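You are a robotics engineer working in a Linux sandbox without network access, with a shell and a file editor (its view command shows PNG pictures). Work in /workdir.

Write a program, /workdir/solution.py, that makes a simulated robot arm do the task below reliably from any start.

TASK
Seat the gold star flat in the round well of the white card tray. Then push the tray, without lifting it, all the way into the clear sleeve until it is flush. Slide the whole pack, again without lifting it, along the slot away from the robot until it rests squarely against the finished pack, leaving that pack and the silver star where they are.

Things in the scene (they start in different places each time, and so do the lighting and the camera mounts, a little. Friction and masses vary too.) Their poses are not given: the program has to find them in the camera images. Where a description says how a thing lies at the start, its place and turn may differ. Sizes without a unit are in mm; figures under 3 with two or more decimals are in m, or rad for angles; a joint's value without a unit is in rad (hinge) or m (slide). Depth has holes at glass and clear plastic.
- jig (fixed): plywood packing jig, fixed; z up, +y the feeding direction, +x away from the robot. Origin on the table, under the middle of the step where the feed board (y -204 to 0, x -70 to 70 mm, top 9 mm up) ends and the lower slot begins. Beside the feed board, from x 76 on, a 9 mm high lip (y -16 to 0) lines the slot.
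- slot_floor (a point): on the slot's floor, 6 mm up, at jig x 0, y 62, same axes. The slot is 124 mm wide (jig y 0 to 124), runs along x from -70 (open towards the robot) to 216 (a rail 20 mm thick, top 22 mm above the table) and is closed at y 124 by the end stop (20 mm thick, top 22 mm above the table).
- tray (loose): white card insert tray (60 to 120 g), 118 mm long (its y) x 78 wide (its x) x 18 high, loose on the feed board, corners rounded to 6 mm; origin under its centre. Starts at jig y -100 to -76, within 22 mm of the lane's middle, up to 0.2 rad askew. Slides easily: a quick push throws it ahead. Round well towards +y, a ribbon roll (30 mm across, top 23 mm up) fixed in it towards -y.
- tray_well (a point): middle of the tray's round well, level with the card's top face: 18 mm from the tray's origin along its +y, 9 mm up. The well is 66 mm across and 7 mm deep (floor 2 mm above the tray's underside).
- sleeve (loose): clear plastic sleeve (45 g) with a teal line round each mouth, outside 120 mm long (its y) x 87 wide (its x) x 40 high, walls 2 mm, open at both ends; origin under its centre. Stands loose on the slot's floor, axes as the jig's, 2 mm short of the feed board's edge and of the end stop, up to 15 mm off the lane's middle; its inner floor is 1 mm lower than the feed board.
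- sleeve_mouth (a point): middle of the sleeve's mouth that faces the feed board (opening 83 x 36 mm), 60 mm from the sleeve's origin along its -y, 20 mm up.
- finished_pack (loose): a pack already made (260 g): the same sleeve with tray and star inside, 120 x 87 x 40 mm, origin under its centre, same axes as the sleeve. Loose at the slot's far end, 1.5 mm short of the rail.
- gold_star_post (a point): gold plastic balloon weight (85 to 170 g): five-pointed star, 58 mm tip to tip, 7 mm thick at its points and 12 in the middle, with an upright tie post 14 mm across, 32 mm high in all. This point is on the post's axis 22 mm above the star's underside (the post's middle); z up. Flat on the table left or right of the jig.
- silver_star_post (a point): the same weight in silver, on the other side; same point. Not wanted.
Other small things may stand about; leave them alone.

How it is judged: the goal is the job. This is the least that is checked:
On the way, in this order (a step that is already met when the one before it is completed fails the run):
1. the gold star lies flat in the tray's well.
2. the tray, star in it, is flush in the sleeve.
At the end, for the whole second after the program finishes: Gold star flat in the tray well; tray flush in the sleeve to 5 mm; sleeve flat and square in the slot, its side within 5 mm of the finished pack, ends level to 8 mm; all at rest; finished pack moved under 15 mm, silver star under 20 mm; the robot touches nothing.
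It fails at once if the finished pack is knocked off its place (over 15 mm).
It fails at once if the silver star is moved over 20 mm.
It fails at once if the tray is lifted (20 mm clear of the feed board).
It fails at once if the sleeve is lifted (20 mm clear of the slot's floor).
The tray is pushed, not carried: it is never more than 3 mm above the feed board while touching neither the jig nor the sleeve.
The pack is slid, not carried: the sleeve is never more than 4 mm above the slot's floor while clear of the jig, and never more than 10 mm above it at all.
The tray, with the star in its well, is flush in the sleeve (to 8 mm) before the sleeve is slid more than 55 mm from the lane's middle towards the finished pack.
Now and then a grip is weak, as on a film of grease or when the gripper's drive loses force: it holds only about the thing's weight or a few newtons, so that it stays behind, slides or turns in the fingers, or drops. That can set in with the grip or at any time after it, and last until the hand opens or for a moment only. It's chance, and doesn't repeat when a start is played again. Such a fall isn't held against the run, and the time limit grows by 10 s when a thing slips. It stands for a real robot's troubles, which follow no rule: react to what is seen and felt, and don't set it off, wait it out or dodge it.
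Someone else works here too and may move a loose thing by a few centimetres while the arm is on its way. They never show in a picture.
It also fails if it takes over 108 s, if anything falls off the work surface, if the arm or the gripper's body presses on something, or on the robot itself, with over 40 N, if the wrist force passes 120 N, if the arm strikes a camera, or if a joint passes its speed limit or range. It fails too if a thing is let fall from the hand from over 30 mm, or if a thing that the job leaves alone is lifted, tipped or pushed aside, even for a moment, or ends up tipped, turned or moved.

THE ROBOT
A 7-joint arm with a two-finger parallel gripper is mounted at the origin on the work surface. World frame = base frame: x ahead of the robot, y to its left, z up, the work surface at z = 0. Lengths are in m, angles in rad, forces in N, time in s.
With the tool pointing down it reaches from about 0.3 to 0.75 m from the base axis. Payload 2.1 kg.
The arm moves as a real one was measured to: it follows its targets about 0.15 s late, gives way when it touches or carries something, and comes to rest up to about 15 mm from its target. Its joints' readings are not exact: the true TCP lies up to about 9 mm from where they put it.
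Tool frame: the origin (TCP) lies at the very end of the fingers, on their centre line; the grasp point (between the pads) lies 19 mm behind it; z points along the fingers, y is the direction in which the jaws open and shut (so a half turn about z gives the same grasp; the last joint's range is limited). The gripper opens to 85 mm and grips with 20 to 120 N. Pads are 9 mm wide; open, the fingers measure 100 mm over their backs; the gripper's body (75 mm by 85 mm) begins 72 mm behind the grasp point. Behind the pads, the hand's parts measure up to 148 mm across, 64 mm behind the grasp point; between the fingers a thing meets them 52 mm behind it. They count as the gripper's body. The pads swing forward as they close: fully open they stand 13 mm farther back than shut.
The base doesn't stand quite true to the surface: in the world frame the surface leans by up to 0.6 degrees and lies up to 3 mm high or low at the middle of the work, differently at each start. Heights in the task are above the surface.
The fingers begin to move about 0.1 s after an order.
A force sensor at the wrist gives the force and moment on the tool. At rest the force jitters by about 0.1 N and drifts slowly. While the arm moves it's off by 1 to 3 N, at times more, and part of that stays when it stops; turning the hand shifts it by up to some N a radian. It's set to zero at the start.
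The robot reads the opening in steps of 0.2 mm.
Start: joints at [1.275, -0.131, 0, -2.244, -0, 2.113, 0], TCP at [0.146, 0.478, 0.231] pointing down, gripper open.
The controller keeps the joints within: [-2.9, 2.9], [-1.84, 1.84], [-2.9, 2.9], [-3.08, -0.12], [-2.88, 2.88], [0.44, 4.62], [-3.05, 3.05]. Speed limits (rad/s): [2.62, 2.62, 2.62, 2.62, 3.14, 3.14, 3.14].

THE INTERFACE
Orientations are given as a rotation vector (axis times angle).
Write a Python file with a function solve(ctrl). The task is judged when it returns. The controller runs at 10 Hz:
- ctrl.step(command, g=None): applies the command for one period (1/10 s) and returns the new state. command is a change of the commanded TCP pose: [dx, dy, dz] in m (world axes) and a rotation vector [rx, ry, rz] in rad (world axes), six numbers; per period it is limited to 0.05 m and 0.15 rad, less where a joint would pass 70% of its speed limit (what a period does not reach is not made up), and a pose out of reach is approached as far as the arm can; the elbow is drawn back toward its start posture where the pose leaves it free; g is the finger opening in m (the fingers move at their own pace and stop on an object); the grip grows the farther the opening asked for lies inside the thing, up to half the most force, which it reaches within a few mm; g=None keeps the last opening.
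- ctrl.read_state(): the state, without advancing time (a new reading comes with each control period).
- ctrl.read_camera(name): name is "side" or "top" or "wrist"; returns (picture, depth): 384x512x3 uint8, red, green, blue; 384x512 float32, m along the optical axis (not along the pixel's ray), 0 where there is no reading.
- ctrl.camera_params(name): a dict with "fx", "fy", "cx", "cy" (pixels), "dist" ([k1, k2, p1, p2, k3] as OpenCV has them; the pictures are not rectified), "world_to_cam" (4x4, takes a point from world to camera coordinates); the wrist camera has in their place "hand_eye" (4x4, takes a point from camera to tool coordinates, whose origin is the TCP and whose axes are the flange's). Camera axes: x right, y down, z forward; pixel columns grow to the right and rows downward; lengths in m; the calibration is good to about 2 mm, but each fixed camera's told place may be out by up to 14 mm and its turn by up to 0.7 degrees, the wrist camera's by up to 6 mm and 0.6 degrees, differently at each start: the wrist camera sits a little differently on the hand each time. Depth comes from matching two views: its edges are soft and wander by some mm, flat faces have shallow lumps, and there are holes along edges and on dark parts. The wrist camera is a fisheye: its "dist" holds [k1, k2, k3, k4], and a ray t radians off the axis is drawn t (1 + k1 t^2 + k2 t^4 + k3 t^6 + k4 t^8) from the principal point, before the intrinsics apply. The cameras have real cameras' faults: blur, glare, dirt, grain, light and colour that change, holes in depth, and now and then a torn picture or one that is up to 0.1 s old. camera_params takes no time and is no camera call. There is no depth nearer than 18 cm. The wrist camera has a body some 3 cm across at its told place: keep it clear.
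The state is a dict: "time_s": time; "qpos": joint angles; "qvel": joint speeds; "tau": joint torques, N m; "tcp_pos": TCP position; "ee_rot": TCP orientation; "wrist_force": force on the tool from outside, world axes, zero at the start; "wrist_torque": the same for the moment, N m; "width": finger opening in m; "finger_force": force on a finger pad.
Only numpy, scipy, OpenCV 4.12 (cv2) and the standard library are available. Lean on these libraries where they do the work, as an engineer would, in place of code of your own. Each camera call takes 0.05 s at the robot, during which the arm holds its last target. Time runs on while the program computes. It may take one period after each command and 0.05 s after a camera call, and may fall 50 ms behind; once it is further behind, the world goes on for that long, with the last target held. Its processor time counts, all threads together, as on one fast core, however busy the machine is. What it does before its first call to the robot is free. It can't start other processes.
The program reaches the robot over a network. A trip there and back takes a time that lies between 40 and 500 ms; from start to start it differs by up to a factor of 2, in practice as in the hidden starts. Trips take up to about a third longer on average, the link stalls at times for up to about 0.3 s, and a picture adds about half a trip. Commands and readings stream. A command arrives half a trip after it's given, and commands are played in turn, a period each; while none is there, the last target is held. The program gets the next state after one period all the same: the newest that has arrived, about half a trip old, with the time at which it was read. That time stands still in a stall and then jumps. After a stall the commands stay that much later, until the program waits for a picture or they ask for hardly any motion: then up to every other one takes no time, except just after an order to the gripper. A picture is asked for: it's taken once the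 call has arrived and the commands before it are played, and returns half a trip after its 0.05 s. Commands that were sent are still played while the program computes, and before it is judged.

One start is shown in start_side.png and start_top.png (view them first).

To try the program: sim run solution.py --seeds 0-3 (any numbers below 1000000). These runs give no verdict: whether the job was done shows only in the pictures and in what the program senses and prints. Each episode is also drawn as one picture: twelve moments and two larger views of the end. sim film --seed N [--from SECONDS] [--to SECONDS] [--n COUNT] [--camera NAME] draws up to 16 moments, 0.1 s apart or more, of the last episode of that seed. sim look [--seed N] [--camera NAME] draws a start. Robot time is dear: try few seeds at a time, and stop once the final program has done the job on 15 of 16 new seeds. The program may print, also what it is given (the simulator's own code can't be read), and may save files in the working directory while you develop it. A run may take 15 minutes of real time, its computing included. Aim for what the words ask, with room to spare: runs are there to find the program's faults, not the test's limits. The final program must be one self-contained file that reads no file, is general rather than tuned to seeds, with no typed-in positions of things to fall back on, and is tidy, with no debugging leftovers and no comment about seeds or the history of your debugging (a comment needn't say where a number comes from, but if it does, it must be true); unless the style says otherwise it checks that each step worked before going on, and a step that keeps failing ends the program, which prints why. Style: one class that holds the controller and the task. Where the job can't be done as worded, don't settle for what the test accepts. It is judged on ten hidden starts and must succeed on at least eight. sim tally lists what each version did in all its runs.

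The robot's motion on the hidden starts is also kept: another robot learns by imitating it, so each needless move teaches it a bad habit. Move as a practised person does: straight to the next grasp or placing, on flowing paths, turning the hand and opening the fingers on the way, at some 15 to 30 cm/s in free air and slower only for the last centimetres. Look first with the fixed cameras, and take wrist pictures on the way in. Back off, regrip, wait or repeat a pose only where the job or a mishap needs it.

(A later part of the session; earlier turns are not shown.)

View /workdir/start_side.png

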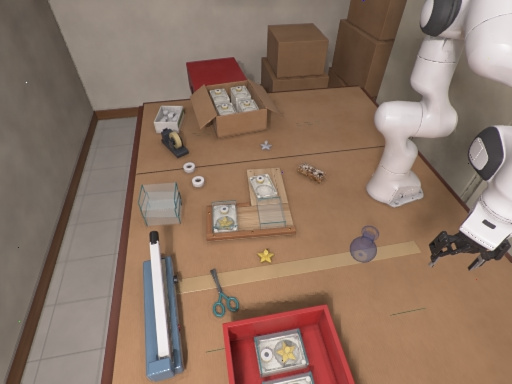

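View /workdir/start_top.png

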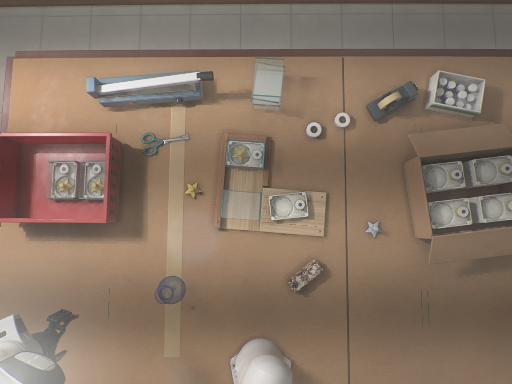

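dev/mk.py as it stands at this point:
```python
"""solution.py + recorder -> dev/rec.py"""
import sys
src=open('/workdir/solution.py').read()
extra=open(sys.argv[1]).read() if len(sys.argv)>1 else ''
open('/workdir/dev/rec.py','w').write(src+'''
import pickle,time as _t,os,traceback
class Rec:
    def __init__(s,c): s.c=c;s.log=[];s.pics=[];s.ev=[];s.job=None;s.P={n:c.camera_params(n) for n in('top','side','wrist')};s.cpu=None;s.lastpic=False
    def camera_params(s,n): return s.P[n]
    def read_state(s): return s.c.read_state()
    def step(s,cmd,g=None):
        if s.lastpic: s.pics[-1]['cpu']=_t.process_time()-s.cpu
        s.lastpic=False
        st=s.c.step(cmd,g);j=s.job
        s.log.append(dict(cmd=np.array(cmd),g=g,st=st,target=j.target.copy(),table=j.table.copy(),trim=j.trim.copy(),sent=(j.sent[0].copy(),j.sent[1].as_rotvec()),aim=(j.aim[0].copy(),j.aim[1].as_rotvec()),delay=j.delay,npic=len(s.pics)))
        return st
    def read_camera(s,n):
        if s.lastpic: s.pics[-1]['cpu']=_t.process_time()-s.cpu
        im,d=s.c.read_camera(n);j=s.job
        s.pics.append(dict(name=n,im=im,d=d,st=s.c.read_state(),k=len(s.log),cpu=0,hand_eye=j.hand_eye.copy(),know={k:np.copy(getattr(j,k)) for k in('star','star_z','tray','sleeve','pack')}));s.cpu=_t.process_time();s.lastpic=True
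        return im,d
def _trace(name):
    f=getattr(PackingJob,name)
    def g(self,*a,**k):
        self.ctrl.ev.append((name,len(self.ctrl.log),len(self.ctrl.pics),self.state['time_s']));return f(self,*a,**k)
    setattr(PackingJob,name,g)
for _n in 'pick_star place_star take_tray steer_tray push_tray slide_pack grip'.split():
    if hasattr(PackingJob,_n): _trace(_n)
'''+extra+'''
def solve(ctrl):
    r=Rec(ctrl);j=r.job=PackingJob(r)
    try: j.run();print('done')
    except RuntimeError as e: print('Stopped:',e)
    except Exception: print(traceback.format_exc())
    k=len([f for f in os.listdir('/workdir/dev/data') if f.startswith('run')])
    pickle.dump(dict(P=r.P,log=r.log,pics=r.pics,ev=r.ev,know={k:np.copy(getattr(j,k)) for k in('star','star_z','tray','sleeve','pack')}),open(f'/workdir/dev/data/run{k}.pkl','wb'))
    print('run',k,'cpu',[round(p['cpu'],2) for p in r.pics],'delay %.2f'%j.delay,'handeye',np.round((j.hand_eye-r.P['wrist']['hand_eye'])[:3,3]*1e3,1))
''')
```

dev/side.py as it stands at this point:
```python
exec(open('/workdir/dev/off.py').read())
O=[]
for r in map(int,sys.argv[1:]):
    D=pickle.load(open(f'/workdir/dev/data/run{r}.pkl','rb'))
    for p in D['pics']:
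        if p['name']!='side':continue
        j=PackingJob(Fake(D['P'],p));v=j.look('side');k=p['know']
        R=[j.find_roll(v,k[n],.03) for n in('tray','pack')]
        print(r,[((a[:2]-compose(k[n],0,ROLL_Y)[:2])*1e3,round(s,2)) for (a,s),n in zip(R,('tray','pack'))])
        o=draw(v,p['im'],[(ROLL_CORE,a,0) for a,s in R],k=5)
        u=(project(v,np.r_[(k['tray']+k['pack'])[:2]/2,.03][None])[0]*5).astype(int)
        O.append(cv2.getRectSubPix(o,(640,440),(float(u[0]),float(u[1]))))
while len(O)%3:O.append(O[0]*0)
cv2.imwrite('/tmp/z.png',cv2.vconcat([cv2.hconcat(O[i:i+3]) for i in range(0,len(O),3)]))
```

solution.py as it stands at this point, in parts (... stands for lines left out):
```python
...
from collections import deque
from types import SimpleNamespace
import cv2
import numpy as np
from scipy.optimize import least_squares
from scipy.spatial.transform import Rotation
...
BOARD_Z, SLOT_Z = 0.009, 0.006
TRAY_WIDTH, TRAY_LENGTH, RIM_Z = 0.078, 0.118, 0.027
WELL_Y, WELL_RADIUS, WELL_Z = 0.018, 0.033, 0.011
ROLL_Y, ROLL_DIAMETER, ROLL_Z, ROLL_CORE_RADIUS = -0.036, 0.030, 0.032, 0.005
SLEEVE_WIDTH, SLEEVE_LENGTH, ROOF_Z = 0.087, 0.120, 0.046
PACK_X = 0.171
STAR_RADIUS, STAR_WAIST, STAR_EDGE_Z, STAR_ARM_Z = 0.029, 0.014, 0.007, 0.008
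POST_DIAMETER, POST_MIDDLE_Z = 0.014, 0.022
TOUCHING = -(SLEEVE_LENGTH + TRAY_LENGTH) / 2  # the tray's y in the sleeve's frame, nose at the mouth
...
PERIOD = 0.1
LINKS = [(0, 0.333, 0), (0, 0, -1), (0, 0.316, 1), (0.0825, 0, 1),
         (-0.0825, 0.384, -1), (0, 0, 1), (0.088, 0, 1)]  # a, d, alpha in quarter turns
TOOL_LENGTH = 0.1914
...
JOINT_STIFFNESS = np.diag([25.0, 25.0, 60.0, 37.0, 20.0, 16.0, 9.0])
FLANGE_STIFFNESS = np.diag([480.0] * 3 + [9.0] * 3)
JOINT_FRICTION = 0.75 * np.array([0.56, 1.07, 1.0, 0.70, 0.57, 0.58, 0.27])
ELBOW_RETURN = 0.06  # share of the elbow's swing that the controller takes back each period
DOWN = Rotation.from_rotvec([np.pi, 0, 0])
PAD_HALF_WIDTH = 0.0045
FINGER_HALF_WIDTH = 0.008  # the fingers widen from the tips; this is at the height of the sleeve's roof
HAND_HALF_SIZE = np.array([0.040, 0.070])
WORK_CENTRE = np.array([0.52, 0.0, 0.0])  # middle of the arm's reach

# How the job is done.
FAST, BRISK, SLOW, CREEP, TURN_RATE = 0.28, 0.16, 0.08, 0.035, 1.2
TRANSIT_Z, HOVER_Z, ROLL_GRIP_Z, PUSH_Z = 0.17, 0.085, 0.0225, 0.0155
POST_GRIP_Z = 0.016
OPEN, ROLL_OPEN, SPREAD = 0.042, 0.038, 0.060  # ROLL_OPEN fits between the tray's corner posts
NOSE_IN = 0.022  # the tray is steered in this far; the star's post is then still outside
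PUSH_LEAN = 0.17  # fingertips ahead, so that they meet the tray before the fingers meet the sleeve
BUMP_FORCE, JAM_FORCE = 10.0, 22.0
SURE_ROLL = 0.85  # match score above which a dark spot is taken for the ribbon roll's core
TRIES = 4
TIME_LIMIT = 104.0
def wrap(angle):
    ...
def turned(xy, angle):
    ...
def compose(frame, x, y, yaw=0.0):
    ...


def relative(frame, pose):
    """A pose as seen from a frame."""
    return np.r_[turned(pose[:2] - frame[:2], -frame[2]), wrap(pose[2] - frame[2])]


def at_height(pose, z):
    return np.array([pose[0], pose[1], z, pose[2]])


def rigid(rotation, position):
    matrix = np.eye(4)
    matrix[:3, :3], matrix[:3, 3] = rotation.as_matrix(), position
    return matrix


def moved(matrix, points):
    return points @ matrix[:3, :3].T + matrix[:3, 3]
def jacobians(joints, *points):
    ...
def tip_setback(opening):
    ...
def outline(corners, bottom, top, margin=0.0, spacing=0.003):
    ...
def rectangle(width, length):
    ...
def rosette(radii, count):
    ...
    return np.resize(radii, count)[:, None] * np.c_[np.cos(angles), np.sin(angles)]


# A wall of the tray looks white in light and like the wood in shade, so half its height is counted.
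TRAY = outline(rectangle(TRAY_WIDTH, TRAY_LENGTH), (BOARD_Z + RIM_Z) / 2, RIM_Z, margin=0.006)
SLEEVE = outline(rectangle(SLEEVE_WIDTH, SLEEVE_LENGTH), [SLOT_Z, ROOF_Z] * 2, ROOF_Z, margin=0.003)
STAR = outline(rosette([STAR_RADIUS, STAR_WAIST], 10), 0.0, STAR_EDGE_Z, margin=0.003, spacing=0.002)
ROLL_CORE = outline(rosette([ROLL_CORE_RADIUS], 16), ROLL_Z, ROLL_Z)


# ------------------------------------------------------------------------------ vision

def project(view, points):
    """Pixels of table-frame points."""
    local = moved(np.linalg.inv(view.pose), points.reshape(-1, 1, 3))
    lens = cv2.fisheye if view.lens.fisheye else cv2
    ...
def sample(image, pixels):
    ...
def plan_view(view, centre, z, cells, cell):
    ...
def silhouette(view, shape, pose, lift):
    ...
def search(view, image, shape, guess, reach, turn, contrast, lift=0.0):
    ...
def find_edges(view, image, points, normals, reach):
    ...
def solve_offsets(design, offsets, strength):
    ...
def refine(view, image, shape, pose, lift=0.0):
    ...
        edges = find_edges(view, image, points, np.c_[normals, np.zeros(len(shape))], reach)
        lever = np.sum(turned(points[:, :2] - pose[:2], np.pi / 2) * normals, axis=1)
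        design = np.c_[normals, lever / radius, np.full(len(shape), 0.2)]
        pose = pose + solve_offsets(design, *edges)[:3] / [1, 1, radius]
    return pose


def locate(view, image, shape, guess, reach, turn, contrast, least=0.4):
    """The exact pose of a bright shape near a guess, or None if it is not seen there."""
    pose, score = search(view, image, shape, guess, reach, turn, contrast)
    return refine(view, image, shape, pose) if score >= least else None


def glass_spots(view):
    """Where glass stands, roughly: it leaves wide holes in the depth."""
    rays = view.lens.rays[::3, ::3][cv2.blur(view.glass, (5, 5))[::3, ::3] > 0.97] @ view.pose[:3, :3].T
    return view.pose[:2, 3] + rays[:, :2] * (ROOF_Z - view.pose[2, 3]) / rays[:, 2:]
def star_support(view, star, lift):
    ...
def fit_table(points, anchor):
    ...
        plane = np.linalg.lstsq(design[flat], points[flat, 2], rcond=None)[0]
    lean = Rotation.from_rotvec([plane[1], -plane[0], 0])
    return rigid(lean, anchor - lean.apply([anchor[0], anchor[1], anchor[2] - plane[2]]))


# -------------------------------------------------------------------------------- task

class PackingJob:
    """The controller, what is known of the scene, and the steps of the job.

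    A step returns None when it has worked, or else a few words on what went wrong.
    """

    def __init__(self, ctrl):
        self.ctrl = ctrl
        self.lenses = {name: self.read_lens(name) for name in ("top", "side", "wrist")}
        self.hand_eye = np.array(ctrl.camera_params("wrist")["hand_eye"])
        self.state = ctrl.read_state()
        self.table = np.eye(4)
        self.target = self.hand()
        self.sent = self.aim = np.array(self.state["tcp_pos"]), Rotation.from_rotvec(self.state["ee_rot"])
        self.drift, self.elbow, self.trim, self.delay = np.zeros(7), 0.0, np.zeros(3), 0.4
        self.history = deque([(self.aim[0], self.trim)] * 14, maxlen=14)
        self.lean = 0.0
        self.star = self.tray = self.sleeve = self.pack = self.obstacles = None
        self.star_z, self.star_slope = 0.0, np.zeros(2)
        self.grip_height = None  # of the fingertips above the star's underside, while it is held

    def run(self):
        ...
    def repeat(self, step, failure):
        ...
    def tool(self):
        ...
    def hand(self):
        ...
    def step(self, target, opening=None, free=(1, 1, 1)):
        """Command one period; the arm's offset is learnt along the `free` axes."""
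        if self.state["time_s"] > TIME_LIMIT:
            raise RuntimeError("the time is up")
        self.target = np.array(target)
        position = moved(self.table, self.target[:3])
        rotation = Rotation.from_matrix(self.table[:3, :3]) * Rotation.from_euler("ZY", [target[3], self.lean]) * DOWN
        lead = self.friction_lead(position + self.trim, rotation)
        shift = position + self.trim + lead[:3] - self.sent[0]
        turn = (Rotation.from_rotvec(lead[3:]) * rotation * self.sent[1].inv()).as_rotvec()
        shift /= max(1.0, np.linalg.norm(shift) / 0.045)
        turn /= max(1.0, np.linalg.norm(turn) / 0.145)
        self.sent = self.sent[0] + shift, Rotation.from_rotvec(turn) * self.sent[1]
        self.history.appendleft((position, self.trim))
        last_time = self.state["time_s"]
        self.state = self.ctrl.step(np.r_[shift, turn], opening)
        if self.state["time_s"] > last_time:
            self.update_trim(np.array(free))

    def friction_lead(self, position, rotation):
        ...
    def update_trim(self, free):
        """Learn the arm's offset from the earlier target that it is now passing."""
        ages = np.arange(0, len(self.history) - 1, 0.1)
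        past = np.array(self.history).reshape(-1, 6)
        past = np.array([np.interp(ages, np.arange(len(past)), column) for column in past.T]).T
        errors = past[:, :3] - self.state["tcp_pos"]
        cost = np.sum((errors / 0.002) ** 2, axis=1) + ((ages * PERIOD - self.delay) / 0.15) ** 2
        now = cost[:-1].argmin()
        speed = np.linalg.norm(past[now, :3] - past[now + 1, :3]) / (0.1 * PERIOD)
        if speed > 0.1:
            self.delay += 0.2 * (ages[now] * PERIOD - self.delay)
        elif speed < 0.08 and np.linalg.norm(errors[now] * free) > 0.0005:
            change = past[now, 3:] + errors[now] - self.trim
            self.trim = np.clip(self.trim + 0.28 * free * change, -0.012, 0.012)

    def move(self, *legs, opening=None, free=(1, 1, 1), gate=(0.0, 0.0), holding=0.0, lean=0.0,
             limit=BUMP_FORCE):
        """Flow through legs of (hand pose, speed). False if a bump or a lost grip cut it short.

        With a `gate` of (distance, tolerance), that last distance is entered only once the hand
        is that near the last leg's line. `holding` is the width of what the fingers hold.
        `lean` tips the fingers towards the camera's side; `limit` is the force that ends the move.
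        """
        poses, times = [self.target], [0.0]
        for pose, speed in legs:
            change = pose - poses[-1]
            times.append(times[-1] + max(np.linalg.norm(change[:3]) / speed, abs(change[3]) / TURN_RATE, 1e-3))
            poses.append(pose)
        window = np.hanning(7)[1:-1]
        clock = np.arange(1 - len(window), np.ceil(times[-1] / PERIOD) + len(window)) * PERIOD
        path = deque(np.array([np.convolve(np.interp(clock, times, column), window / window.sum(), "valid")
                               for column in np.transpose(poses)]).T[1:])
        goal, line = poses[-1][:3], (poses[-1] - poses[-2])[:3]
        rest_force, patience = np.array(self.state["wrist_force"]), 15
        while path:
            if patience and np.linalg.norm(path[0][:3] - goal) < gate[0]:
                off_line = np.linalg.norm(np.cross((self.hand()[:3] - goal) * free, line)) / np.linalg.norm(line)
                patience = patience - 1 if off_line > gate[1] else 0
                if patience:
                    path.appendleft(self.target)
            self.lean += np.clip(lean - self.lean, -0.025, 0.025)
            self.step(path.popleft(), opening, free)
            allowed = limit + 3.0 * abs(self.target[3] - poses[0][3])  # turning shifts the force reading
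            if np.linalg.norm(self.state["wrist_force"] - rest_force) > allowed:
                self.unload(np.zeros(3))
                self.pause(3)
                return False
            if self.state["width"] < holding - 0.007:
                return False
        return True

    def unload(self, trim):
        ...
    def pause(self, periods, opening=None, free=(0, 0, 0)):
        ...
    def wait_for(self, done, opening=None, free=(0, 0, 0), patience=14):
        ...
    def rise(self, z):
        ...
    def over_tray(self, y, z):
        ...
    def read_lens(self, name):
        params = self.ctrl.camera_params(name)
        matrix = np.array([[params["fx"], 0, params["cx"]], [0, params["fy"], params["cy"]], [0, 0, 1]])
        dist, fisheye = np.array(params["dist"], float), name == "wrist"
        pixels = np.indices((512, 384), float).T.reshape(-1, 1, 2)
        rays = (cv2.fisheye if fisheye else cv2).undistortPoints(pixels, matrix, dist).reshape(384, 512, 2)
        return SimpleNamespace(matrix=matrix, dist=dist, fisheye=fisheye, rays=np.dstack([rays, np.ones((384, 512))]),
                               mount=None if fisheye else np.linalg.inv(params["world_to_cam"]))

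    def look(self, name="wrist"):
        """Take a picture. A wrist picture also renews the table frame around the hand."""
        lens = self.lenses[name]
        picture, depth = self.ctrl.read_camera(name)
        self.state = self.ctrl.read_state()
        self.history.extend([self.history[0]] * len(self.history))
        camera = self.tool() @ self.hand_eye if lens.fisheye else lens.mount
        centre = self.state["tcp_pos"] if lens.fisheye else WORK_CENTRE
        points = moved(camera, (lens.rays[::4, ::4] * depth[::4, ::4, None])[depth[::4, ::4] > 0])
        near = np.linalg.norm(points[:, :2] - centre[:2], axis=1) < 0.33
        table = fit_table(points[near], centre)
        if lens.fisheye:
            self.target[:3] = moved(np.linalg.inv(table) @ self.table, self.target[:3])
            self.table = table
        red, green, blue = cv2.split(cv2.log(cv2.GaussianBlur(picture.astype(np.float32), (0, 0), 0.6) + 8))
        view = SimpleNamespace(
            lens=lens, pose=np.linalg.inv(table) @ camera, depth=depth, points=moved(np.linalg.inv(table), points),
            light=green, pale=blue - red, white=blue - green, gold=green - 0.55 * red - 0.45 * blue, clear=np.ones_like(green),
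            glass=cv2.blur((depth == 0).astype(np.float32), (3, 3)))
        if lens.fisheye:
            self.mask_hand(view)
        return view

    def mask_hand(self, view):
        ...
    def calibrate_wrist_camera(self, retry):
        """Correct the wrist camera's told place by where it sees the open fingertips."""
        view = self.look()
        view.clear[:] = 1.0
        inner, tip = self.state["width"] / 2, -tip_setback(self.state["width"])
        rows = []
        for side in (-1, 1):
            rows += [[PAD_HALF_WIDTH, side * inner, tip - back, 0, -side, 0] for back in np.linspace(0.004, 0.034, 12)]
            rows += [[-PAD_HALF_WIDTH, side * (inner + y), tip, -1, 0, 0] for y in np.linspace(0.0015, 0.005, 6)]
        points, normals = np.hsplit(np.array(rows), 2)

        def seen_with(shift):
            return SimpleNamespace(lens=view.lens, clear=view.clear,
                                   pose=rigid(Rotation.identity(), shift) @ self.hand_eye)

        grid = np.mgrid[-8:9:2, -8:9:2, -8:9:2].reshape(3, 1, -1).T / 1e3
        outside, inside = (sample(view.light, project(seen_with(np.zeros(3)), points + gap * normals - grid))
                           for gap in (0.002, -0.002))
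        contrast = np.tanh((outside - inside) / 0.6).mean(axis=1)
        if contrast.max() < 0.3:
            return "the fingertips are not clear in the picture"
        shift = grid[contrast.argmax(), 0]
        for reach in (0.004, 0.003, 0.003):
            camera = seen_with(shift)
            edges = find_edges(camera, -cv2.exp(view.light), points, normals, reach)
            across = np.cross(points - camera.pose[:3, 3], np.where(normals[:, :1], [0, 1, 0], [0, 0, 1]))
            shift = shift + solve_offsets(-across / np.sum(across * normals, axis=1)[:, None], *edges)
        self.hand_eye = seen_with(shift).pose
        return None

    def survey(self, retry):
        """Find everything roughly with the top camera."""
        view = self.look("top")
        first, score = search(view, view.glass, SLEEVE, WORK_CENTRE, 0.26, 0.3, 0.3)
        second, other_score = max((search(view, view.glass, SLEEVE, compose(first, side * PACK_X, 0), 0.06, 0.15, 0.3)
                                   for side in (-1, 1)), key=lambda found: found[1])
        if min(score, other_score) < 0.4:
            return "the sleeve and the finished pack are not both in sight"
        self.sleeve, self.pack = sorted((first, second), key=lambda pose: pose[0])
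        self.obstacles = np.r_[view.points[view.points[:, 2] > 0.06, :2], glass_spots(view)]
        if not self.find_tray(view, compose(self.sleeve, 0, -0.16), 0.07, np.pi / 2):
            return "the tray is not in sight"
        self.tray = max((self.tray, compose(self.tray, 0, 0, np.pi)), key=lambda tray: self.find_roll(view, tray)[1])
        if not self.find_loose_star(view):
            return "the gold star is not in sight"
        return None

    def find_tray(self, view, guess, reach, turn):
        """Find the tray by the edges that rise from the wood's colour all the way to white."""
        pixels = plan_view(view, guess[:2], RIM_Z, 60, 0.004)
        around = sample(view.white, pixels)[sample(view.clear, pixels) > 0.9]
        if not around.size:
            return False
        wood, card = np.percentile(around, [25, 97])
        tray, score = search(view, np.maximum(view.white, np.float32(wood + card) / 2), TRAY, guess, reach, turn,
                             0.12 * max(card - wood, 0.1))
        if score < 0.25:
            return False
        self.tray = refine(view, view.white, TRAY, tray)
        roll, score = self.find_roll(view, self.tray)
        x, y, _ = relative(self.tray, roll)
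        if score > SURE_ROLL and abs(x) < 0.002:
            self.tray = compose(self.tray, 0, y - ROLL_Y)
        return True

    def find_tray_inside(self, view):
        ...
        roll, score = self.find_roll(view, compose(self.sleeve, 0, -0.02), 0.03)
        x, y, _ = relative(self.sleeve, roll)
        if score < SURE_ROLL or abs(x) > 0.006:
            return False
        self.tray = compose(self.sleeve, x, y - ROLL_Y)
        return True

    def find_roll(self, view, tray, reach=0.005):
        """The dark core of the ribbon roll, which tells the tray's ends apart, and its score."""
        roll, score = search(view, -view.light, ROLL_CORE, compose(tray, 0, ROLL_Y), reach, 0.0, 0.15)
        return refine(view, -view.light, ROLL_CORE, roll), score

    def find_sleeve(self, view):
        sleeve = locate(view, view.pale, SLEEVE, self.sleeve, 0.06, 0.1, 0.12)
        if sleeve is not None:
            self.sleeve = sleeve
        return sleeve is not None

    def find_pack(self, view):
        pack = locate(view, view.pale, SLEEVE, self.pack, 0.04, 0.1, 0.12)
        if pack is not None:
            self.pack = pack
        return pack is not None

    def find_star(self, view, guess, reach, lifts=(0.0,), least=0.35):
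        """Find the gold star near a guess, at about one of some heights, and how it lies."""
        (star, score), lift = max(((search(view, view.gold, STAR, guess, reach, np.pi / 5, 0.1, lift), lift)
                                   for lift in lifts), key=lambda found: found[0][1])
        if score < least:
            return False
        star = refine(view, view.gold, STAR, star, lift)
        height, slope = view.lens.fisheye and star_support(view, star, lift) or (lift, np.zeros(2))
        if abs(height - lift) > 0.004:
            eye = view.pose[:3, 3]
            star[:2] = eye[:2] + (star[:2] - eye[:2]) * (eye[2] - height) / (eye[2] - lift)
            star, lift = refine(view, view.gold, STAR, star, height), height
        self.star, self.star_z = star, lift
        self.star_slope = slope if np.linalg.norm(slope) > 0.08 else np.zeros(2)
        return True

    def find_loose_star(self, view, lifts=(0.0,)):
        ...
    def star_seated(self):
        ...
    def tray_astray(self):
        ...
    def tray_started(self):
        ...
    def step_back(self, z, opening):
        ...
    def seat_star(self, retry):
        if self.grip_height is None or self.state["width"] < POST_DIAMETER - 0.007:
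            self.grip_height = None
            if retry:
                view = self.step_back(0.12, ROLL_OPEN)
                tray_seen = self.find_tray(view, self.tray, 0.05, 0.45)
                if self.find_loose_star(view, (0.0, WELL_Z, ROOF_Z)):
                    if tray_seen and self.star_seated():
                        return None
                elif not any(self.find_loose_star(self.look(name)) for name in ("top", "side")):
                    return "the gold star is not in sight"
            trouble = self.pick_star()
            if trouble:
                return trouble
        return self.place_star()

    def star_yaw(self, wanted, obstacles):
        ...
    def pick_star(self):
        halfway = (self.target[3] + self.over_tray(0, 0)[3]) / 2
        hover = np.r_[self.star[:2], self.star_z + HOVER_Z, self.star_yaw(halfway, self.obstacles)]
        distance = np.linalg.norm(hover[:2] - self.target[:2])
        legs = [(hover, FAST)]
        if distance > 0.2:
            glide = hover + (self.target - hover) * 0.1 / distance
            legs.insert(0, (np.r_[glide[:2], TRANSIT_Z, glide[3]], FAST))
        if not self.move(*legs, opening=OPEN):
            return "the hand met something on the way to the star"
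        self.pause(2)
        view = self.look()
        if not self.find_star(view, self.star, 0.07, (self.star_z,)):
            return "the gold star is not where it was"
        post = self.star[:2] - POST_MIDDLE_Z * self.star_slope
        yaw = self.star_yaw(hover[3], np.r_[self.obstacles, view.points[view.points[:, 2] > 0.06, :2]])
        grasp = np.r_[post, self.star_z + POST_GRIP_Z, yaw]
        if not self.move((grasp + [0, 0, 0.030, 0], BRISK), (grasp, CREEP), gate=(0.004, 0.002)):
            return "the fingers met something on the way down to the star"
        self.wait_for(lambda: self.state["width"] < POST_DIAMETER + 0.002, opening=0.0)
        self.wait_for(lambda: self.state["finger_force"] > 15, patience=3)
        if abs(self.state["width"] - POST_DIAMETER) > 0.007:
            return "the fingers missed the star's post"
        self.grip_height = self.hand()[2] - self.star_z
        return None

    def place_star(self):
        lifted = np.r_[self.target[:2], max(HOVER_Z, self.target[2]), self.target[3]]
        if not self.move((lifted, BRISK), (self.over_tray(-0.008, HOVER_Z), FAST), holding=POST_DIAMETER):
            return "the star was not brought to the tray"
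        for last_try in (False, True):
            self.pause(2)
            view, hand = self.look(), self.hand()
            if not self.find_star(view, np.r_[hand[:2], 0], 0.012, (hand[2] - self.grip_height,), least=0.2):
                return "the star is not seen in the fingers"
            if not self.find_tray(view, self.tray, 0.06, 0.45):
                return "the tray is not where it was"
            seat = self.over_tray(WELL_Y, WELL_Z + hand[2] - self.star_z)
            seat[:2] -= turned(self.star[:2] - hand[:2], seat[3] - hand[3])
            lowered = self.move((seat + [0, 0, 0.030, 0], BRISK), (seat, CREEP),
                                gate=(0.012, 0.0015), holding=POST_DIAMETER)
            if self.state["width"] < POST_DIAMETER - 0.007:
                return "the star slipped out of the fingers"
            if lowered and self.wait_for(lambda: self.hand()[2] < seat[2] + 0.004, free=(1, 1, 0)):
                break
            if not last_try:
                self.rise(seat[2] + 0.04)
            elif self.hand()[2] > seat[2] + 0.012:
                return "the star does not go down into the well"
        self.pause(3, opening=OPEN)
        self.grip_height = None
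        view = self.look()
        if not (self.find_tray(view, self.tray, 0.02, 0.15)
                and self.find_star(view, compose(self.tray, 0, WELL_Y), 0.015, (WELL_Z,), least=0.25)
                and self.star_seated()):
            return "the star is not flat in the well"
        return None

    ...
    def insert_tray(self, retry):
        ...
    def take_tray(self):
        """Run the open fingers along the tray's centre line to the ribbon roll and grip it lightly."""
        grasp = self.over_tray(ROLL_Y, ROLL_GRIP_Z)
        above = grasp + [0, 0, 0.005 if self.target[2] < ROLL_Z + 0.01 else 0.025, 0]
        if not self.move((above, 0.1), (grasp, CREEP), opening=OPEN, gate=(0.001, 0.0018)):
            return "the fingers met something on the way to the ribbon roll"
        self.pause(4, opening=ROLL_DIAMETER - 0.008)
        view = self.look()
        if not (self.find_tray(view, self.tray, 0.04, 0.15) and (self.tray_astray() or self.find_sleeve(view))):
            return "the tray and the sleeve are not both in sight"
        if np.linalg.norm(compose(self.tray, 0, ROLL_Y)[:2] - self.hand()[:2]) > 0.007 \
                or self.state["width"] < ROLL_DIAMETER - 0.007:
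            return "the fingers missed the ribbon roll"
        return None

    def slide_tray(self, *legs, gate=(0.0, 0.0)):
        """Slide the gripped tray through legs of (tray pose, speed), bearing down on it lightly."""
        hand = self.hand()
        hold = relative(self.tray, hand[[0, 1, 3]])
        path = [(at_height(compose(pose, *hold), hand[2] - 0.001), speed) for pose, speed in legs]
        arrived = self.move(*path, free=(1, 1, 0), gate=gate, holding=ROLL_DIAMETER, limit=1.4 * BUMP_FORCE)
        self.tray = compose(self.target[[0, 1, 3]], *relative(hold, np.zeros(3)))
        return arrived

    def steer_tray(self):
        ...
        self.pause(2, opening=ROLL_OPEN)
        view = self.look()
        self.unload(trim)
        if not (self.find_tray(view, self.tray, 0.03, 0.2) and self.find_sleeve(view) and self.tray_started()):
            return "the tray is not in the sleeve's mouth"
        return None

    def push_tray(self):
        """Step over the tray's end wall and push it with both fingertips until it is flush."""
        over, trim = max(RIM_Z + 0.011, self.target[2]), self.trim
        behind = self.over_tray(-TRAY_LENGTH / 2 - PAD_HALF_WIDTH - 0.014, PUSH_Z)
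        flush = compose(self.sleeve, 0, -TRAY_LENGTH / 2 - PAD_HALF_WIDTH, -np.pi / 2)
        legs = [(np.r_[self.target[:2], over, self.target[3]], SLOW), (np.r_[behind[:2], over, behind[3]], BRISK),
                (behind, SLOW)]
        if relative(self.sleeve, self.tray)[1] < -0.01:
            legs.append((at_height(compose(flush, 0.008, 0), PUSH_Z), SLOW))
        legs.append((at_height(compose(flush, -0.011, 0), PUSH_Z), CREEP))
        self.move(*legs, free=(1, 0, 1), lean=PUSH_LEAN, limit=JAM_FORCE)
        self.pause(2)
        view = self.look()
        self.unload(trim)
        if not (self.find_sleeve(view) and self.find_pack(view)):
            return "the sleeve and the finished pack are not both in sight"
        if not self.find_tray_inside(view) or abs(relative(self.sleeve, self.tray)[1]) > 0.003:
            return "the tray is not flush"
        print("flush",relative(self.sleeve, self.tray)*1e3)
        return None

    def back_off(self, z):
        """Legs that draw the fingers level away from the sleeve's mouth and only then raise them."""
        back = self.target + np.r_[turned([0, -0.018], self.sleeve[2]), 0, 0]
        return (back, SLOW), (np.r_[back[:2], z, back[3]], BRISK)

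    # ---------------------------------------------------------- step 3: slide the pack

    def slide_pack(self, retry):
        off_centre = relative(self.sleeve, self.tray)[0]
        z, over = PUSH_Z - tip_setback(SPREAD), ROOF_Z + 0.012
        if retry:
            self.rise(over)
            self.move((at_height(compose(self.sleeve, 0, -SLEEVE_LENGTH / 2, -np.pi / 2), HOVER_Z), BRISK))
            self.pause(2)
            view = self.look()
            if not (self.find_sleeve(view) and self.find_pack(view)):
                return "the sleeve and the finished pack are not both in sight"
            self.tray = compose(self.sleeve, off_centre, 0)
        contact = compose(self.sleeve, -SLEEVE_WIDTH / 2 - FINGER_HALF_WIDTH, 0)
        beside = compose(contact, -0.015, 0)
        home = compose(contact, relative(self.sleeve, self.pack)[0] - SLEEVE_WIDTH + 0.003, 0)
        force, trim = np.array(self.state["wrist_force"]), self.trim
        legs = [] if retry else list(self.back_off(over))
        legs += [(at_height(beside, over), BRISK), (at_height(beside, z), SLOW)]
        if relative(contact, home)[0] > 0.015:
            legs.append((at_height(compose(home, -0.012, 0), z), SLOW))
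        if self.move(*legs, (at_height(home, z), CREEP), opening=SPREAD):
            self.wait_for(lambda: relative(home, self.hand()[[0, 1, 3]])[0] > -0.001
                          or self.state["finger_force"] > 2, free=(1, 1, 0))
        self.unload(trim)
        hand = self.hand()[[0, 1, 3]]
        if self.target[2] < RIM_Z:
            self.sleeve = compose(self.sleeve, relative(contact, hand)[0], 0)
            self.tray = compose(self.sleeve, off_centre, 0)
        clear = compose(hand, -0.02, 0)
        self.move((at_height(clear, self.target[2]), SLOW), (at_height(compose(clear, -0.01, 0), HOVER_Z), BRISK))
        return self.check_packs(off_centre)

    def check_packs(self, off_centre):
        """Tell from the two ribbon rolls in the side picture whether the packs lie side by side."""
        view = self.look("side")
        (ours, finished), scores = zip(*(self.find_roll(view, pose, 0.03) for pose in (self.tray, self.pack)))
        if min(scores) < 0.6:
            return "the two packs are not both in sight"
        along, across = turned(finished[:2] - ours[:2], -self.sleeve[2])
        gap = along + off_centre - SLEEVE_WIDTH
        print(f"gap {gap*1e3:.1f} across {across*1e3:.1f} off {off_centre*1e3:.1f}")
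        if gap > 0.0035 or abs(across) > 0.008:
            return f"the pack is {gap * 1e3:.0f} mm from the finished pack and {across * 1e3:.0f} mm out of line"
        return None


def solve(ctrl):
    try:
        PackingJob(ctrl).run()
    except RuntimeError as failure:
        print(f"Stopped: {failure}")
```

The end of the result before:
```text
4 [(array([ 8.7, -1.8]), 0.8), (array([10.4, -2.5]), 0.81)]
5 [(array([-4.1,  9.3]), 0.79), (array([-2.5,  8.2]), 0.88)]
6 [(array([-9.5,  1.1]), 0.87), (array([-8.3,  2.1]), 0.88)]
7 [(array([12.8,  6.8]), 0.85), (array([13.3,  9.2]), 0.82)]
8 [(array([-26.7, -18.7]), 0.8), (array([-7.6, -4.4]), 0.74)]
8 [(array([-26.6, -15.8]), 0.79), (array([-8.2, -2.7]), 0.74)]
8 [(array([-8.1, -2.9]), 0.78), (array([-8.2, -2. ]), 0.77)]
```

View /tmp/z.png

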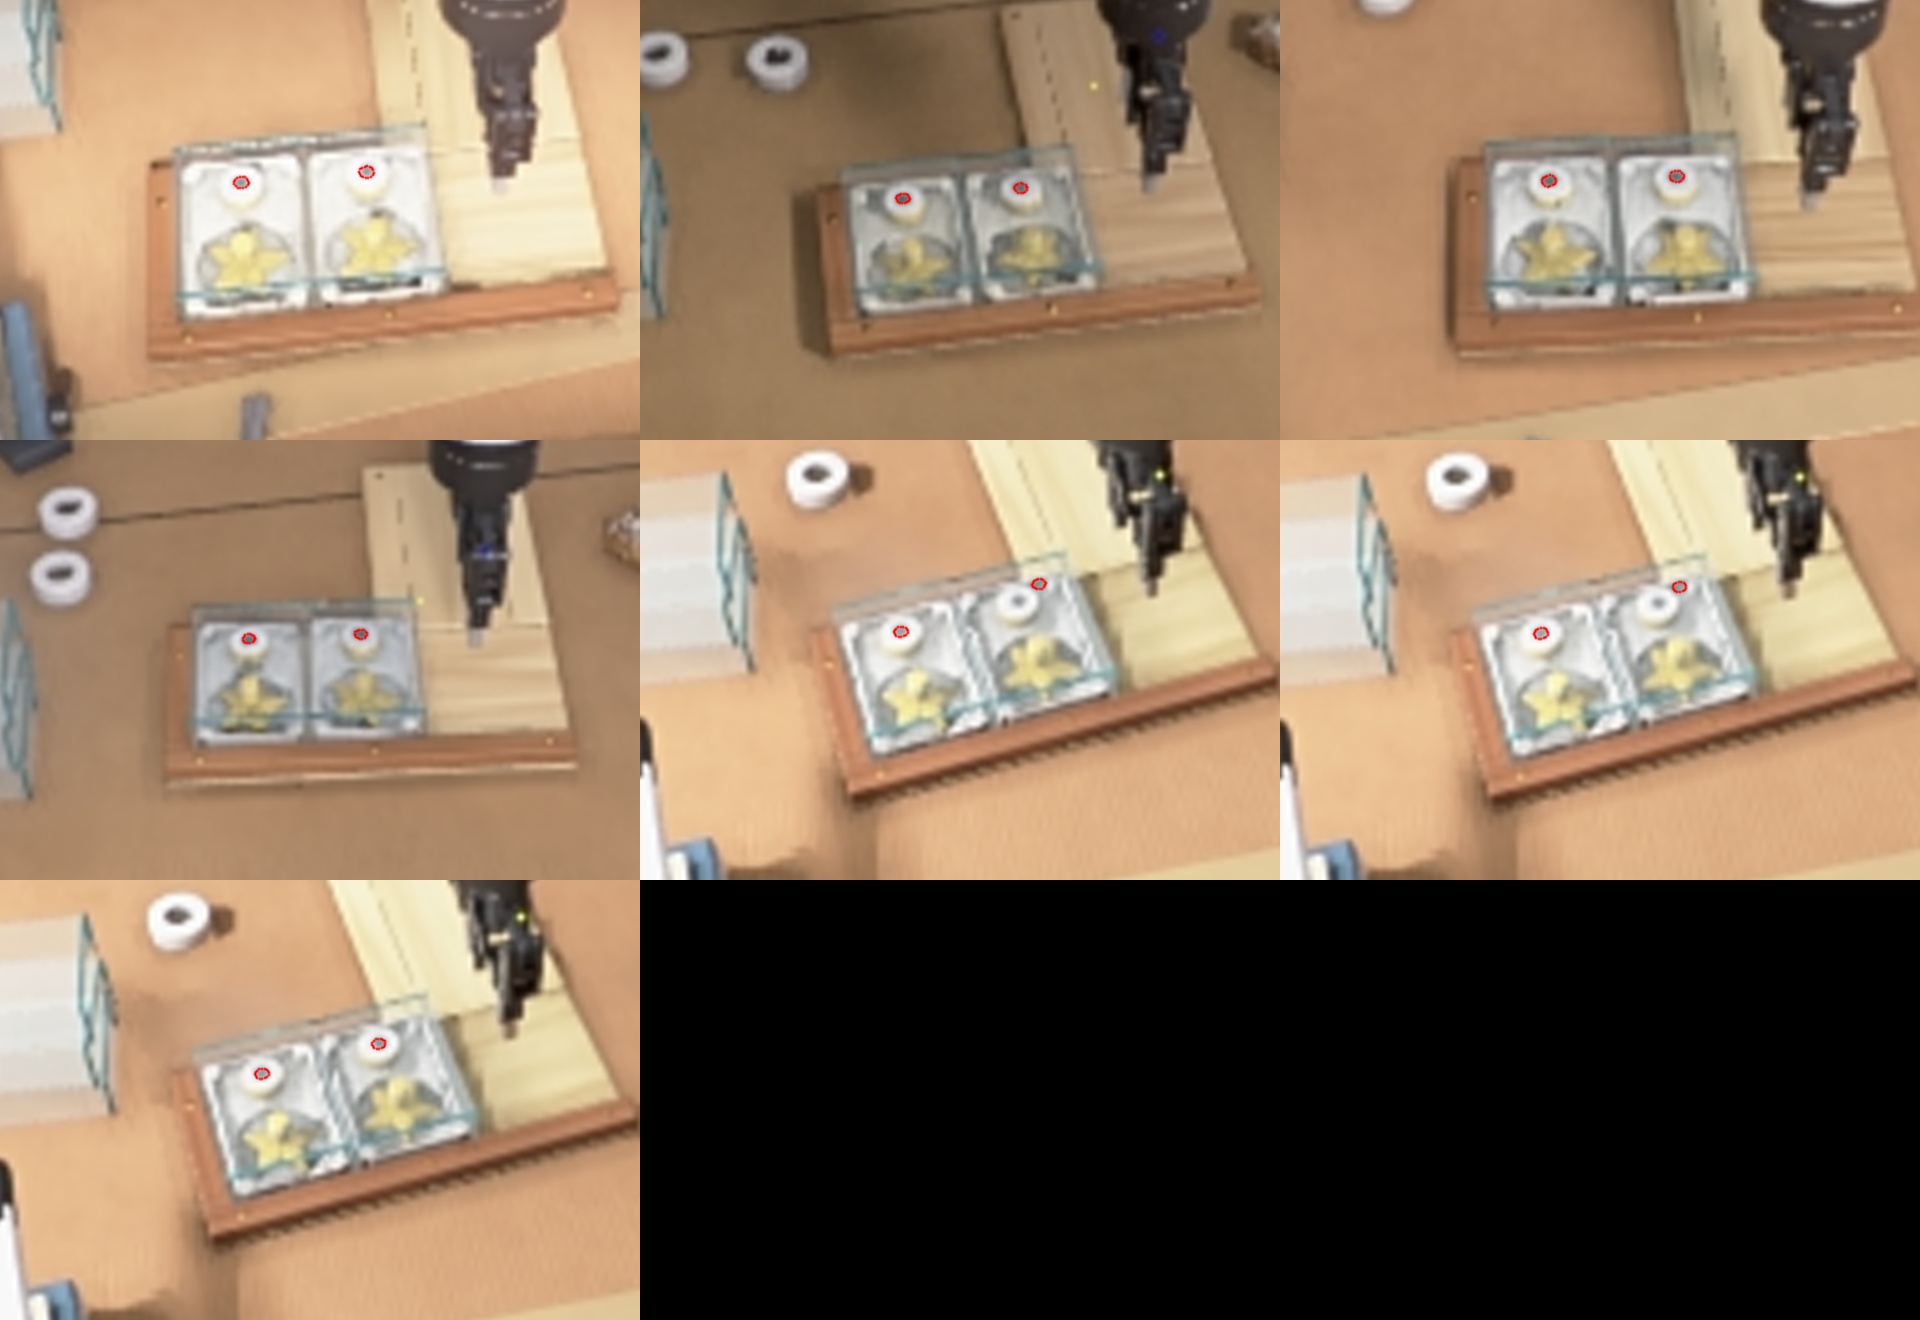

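```bash
cd /workdir; cp solution.py dev/v7.py; python3 - <<'E'
s=open('solution.py').read()
def R(a,b):
    global s
    assert s.count(a)==1,(s.count(a),a)
    s=s.replace(a,b)
R('''HAND_HALF_SIZE =''','''FINGERTIP_BIAS = np.array([0.0018, 0.0007, 0.0046])  # measured error of placing the wrist camera by the fingertips
HAND_HALF_SIZE =''')
R('''TRANSIT_Z, HOVER_Z, ROLL_GRIP_Z, PUSH_Z = 0.17, 0.085, 0.0225, 0.0155
POST_GRIP_Z = 0.016
''','''TRANSIT_Z, HOVER_Z, POST_GRIP_Z, ROLL_GRIP_Z, PUSH_Z = 0.17, 0.082, 0.015, 0.022, 0.0135
SQUEEZE = 0.0045  # a harder grip can squeeze a round thing out from between the narrow pads
''')
R('''ROLL_CORE = outline(rosette([ROLL_CORE_RADIUS], 16), ROLL_Z, ROLL_Z)
''','''ROLL_CORE = outline(rosette([ROLL_CORE_RADIUS], 16), ROLL_Z, ROLL_Z)
TWO_CORES = np.vstack([ROLL_CORE + [side * SLEEVE_WIDTH / 2, 0, 0, 0, 0, 0] for side in (-1, 1)])
''')
R('''def at_height(pose, z):
    return np.array([pose[0], pose[1], z, pose[2]])
''','''def at_height(pose, z):
    return np.array([pose[0], pose[1], z, pose[2]])


def from_above(hand):
    return hand[[0, 1, 3]]
''')
R('''def locate(view, image, shape, guess, reach, turn, contrast, least=0.4):
    """The exact pose of a bright shape near a guess, or None if it is not seen there."""
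    pose, score = search(view, image, shape, guess, reach, turn, contrast)
    return refine(view, image, shape, pose) if score >= least else None
''','''def locate_sleeve(view, guess, reach):
    """The exact pose of a sleeve near a guess, or None if it is not seen there."""
    pose, score = search(view, view.pale, SLEEVE, guess, reach, 0.1, 0.12)
    return refine(view, view.pale, SLEEVE, pose) if score >= 0.4 else None


def locate_roll(view, tray, reach=0.005):
    """The dark core of a tray's ribbon roll, which tells the tray's ends apart, and its score."""
    roll, score = search(view, -view.light, ROLL_CORE, compose(tray, 0, ROLL_Y), reach, 0.0, 0.15)
    return refine(view, -view.light, ROLL_CORE, roll), score
''')
R('''    def find_roll(self, view, tray, reach=0.005):
        """The dark core of the ribbon roll, which tells the tray's ends apart, and its score."""
        roll, score = search(view, -view.light, ROLL_CORE, compose(tray, 0, ROLL_Y), reach, 0.0, 0.15)
        return refine(view, -view.light, ROLL_CORE, roll), score

''','')
R('locate(view, view.pale, SLEEVE, self.sleeve, 0.06, 0.1, 0.12)','locate_sleeve(view, self.sleeve, 0.06)')
R('locate(view, view.pale, SLEEVE, self.pack, 0.04, 0.1, 0.12)','locate_sleeve(view, self.pack, 0.04)')
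R('''        self.lean = 0.0
        self.star =''','''        self.lean = 0.0  # of the fingers towards the camera's side
        self.star =''')
R('''        rotation = Rotation.from_matrix(self.table[:3, :3]) * Rotation.from_euler("ZY", [target[3], self.lean]) * DOWN
''','''        attitude = Rotation.from_euler("ZY", [target[3], self.lean]) * DOWN
        rotation = Rotation.from_matrix(self.table[:3, :3]) * attitude
''')
R('''            change = past[now, 3:] + errors[now] - self.trim
''','''            change = np.clip(past[now, 3:] + errors[now] - self.trim, -0.005, 0.005)
''')
R('''             limit=BUMP_FORCE):''','''             limit=BUMP_FORCE, until=None):''')
R('''`limit` is the force that ends the move.
''','''`limit` is the force that ends the move.
        The last leg is broken off as soon as `until` returns true.
''')
R('''        rest_force, patience = np.array(self.state["wrist_force"]), 15
''','''        first_force, trim, patience = np.array(self.state["wrist_force"]), self.trim, 15
''')
R('''            allowed = limit + 3.0 * abs(self.target[3] - poses[0][3])  # turning shifts the force reading
            if np.linalg.norm(self.state["wrist_force"] - rest_force) > allowed:
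                self.unload(np.zeros(3))
                self.pause(3)
                return False
            if self.state["width"] < holding - 0.007:
                return False
        return True
''','''            force = min(np.linalg.norm(self.state["wrist_force"] - zero) for zero in (first_force, np.zeros(3)))
            if force > limit + 3.0 * abs(self.target[3] - poses[0][3]):  # turning shifts the force reading
                self.unload(trim)
                self.pause(3)
                return False
            if holding and not self.holds(holding):
                return False
            if until and len(path) * PERIOD < times[-1] - times[-2] and until():
                break
        return True

    def push(self, approach, end, heading, overshoot, **options):
        """Flow through approach legs and push on along a heading, to a little past an end pose.

        The arm gives way under the load, so the target runs ahead until the hand is about to arrive.
        """
        ahead, legs = np.r_[np.cos(heading), np.sin(heading), 0, 0], list(approach)

        def short_by():
            return (end - self.hand()) @ ahead

        if (end - legs[-1][0]) @ ahead > 0.03:
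            legs.append((end - 0.012 * ahead, SLOW))
        sideways = np.abs(ahead[[1, 0, 2]]).round()
        if self.move(*legs, (end + 0.035 * ahead, CREEP), free=sideways,
                     until=lambda: short_by() < CREEP * self.delay - overshoot, **options):
            self.wait_for(lambda: short_by() < 0, patience=4)

    def grip(self, size):
        """Close the fingers on a thing of a known size, and tell whether they have it."""
        self.wait_for(lambda: self.state["width"] < size or self.state["finger_force"] > 15, size - SQUEEZE)
        self.wait_for(lambda: self.state["finger_force"] > 15, patience=2)
        return self.holds(size) and self.state["width"] < size + 0.005

    def holds(self, size):
        return self.state["finger_force"] > 10 or self.state["width"] > size - SQUEEZE / 2
''')
R('''        return SimpleNamespace(matrix=matrix, dist=dist, fisheye=fisheye, rays=np.dstack([rays, np.ones((384, 512))]),
                               mount=None if fisheye else np.linalg.inv(params["world_to_cam"]))
''','''        return SimpleNamespace(
            matrix=matrix, dist=dist, fisheye=fisheye, rays=np.dstack([rays, np.ones((384, 512))]),
            mount=None if fisheye else np.linalg.inv(params["world_to_cam"]))
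''')
R('''            lens=lens, pose=np.linalg.inv(table) @ camera, depth=depth, points=moved(np.linalg.inv(table), points),
            light=green, pale=blue - red, white=blue - green, gold=green - 0.55 * red - 0.45 * blue, clear=np.ones_like(green),
            glass=cv2.blur((depth == 0).astype(np.float32), (3, 3)))
''','''            lens=lens, pose=np.linalg.inv(table) @ camera, depth=depth, points=moved(np.linalg.inv(table), points),
            light=green, pale=blue - red, white=blue - green, gold=green - 0.55 * red - 0.45 * blue,
            glass=cv2.blur((depth == 0).astype(np.float32), (3, 3)), clear=np.ones_like(green))
''')
R('self.hand_eye = seen_with(shift).pose','self.hand_eye = seen_with(shift - FINGERTIP_BIAS).pose')
R('''        height, slope = view.lens.fisheye and star_support(view, star, lift) or (lift, np.zeros(2))
''','''        support = star_support(view, star, lift) if view.lens.fisheye else None
        height, slope = support or (lift, np.zeros(2))
''')
R('''if self.grip_height is None or self.state["width"] < POST_DIAMETER - 0.007:''','''if self.grip_height is None or not self.holds(POST_DIAMETER):''')
R('''        self.wait_for(lambda: self.state["width"] < POST_DIAMETER + 0.002, opening=0.0)
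        self.wait_for(lambda: self.state["finger_force"] > 15, patience=3)
        if abs(self.state["width"] - POST_DIAMETER) > 0.007:
''','''        if not self.grip(POST_DIAMETER):
''')
R('''            if self.state["width"] < POST_DIAMETER - 0.007:
                return "the star slipped''','''            if not self.holds(POST_DIAMETER):
                return "the star slipped''')
R('to the ribbon roll and grip it lightly.','to the ribbon roll and grip it.')
R('opening=ROLL_DIAMETER - 0.008','opening=ROLL_DIAMETER - SQUEEZE')
R('''        if np.linalg.norm(compose(self.tray, 0, ROLL_Y)[:2] - self.hand()[:2]) > 0.007 \\
                or self.state["width"] < ROLL_DIAMETER - 0.007:
''','''        off_roll = np.linalg.norm(compose(self.tray, 0, ROLL_Y)[:2] - self.hand()[:2])
        if off_roll > 0.007 or not self.holds(ROLL_DIAMETER):
''')
R('relative(self.tray, hand[[0, 1, 3]])','relative(self.tray, from_above(hand))')
R('compose(self.target[[0, 1, 3]], *rel','compose(from_above(self.target), *rel')
a=s.index('    def push_tray(self)');b=s.index('    def back_off(')
s=s[:a]+'''    def push_tray(self):
        """Step over the tray's end wall and push it with both fingertips until it is flush."""
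        over, trim = max(RIM_Z + 0.010, self.target[2]), self.trim
        behind = self.over_tray(-TRAY_LENGTH / 2 - PAD_HALF_WIDTH - 0.014, PUSH_Z)
        flush = at_height(compose(self.sleeve, 0, -TRAY_LENGTH / 2 - PAD_HALF_WIDTH, -np.pi / 2), PUSH_Z)
        approach = [(at_height(from_above(self.target), over), SLOW), (at_height(from_above(behind), over), BRISK),
                    (behind, SLOW)]
        self.push(approach, flush, self.sleeve[2] + np.pi / 2, 0.004, lean=PUSH_LEAN, limit=JAM_FORCE)
        view = self.look()
        self.unload(trim)
        if not (self.find_sleeve(view) and self.find_pack(view)):
            return "the sleeve and the finished pack are not both in sight"
        if not self.find_tray_inside(view) or abs(relative(self.sleeve, self.tray)[1]) > 0.003:
            return "the tray is not flush"
        return None

'''+s[b:]
a=s.index('    def slide_pack(self');b=s.index('def solve(ctrl)')
s=s[:a]+'''    def slide_pack(self, retry):
        """Push the pack along the slot with the fingers spread, which keeps it square."""
        off_centre, trim = relative(self.sleeve, self.tray)[0], self.trim
        z, over = PUSH_Z - tip_setback(SPREAD), ROOF_Z + 0.010
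        if retry:
            self.rise(over)
            self.move((at_height(compose(self.sleeve, 0, -SLEEVE_LENGTH / 2, -np.pi / 2), HOVER_Z), BRISK))
            self.pause(2)
            view = self.look()
            if not (self.find_sleeve(view) and self.find_pack(view)):
                return "the sleeve and the finished pack are not both in sight"
            self.tray = compose(self.sleeve, off_centre, 0)
            if misfit(*relative(self.sleeve, self.pack)[:2]) is None:
                return None
        contact = compose(self.sleeve, -SLEEVE_WIDTH / 2 - FINGER_HALF_WIDTH, 0)
        beside = compose(contact, -0.015, 0)
        home = compose(contact, relative(self.sleeve, self.pack)[0] - SLEEVE_WIDTH, 0)
        approach = [] if retry else list(self.back_off(over))
        approach += [(at_height(beside, over), BRISK), (at_height(beside, z), SLOW)]
        self.push(approach, at_height(home, z), self.sleeve[2], 0.003, opening=SPREAD)
        self.unload(trim)
        hand = from_above(self.target)
        if self.target[2] < RIM_Z:
            self.sleeve = compose(self.sleeve, relative(contact, hand)[0], 0)
            self.tray = compose(self.sleeve, off_centre, 0)
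        clear = compose(hand, -0.02, 0)
        self.move((at_height(clear, self.target[2]), SLOW), (at_height(compose(clear, -0.01, 0), HOVER_Z), BRISK))
        return self.check_packs(off_centre)

    def check_packs(self, off_centre):
        """Tell from the two ribbon rolls in the side picture whether the packs lie side by side."""
        view = self.look("side")
        between = compose(self.pack, -SLEEVE_WIDTH / 2, ROLL_Y)
        between, _ = search(view, -view.light, TWO_CORES, between, 0.035, 0.0, 0.15)
        (ours, finished), scores = zip(*(locate_roll(view, compose(between, side * SLEEVE_WIDTH / 2, -ROLL_Y), 0.007)
                                         for side in (-1, 1)))
        if min(scores) < 0.6:
            return "the two packs are not seen side by side"
        along, across = turned(finished[:2] - ours[:2], -self.sleeve[2])
        return misfit(along + off_centre, across)


'''+s[b:]
s=s.replace('self.find_roll(','locate_roll(')
R('''class PackingJob:''','''def misfit(along, across):
    """What is wrong with two packs whose middles are so far apart; None if they lie side by side."""
    gap = along - SLEEVE_WIDTH
    if gap > 0.003 or abs(across) > 0.007:
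        return f"the pack is {gap * 1e3:.0f} mm from the finished pack and {abs(across) * 1e3:.0f} mm out of line"
    return None


class PackingJob:''')
open('solution.py','w').write(s)
m=open('dev/mk.py').read()
m=m.replace("'''+extra+'''","""_mf=misfit
def misfit(a,b):
    print('gap %.1f across %.1f'%((a-SLEEVE_WIDTH)*1e3,b*1e3));return _mf(a,b)
_sp=PackingJob.slide_pack
def _sp2(self,retry):
    print('flush',np.round(relative(self.sleeve,self.tray)*1e3,1));return _sp(self,retry)
PackingJob.slide_pack=_sp2
_fs=PackingJob.find_star
def _fs2(self,*a,**k):
    r=_fs(self,*a,**k)
    if r and self.grip_height is not None: print('in hand',np.round(relative(from_above(self.hand()),self.star)[:2]*1e3,1),'h %.1f %.1f'%(self.grip_height*1e3,(self.hand()[2]-self.star_z)*1e3),'w %.1f f %.0f'%(self.state['width']*1e3,self.state['finger_force']))
    return r
PackingJob.find_star=_fs2
_ss=PackingJob.star_seated
def _ss2(self):
    print('in well',np.round(relative(compose(self.tray,0,WELL_Y),self.star)[:2]*1e3,1),'z %.1f'%(self.star_z*1e3));return _ss(self)
PackingJob.star_seated=_ss2
'''+extra+'''""")
open('dev/mk.py','w').write(m)
E
awk 'length>120{print FILENAME": "FNR}' solution.py
cat > dev/side.py <<'E'
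exec(open('/workdir/dev/off.py').read())
S.misfit=lambda a,b:'gap %.1f across %.1f'%((a-SLEEVE_WIDTH)*1e3,b*1e3)
for r in map(int,sys.argv[1:]):
    D=pickle.load(open(f'/workdir/dev/data/run{r}.pkl','rb'))
    for p in D['pics']:
        if p['name']!='side':continue
        j=PackingJob(Fake(D['P'],p));k=p['know'];j.pack,j.sleeve=k['pack'],k['sleeve']
        print(r,j.check_packs(relative(k['sleeve'],k['tray'])[0]))
E
python3 dev/side.py 4 5 6 7 8; python3 dev/mk.py; sim run dev/rec.py --seeds 1,13,60
```

```text
4 gap 0.2 across -1.1
5 gap 0.4 across -3.4
6 gap 1.1 across -1.4
7 gap -0.0 across 0.6
8 gap 0.6 across -1.2
8 gap 0.4 across -0.2
8 gap 0.5 across -0.1
seed 1: ran (30.51 s, 0.58 s of it while the program computed)
  peaks (forces smoothed over 0.04 s; joint_speed as a share of its limit): {'wrist_N': 12.24, 'joint_speed': 0.51}
  printed:
    in hand [-0.4 -0.3] h 14.7 14.7 w 10.6 f 50
    in well [-0.5 -1.5] z 11.0
    flush [0.1 0.2 0. ]
    gap 0.1 across -1.4
    done
    run 12 cpu [0.03, 0.22, 0.04, 0.1, 0.06, 0.07, 0.06, 0.05, 0] delay 0.45 handeye [-1.3 -3.1  1. ]
seed 13: ran (34.47 s, 0.61 s of it while the program computed)
  peaks (forces smoothed over 0.04 s; joint_speed as a share of its limit): {'wrist_N': 11.66, 'joint_speed': 0.36}; upsets: ['gold_star was moved 32 mm at 3.9 s']
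  printed:
    in hand [-0.6  0.4] h 14.2 14.2 w 10.4 f 47
    in well [-0.9  0.7] z 11.0
    flush [-0.   0.2  0. ]
    gap 0.1 across -1.3
    done
    run 13 cpu [0.03, 0.2, 0.04, 0.12, 0.05, 0.04, 0.08, 0.08, 0.07, 0] delay 0.44 handeye [0.5 3.8 1.5]
seed 60: ran (33.47 s, 0.54 s of it while the program computed)
  peaks (forces smoothed over 0.04 s; joint_speed as a share of its limit): {'wrist_N': 11.63, 'joint_speed': 0.41}
  printed:
    in hand [-0.2  0.9] h 17.1 17.1 w 10.4 f 46
    in well [-0.2  1.4] z 11.0
    flush [-0.8  0.3  0. ]
    gap 0.0 across -1.3
    done
    run 14 cpu [0.03, 0.23, 0.04, 0.11, 0.05, 0.04, 0.08, 0.07, 0.07, 0] delay 0.42 handeye [ 4.9  4.1 -2.5]
seed 1 drawn, picture: /workdir/pics/film_16_1.png
seed 13 drawn, picture: /workdir/pics/film_16_13.png
seed 60 drawn, picture: /workdir/pics/film_16_60.png
3 run
```

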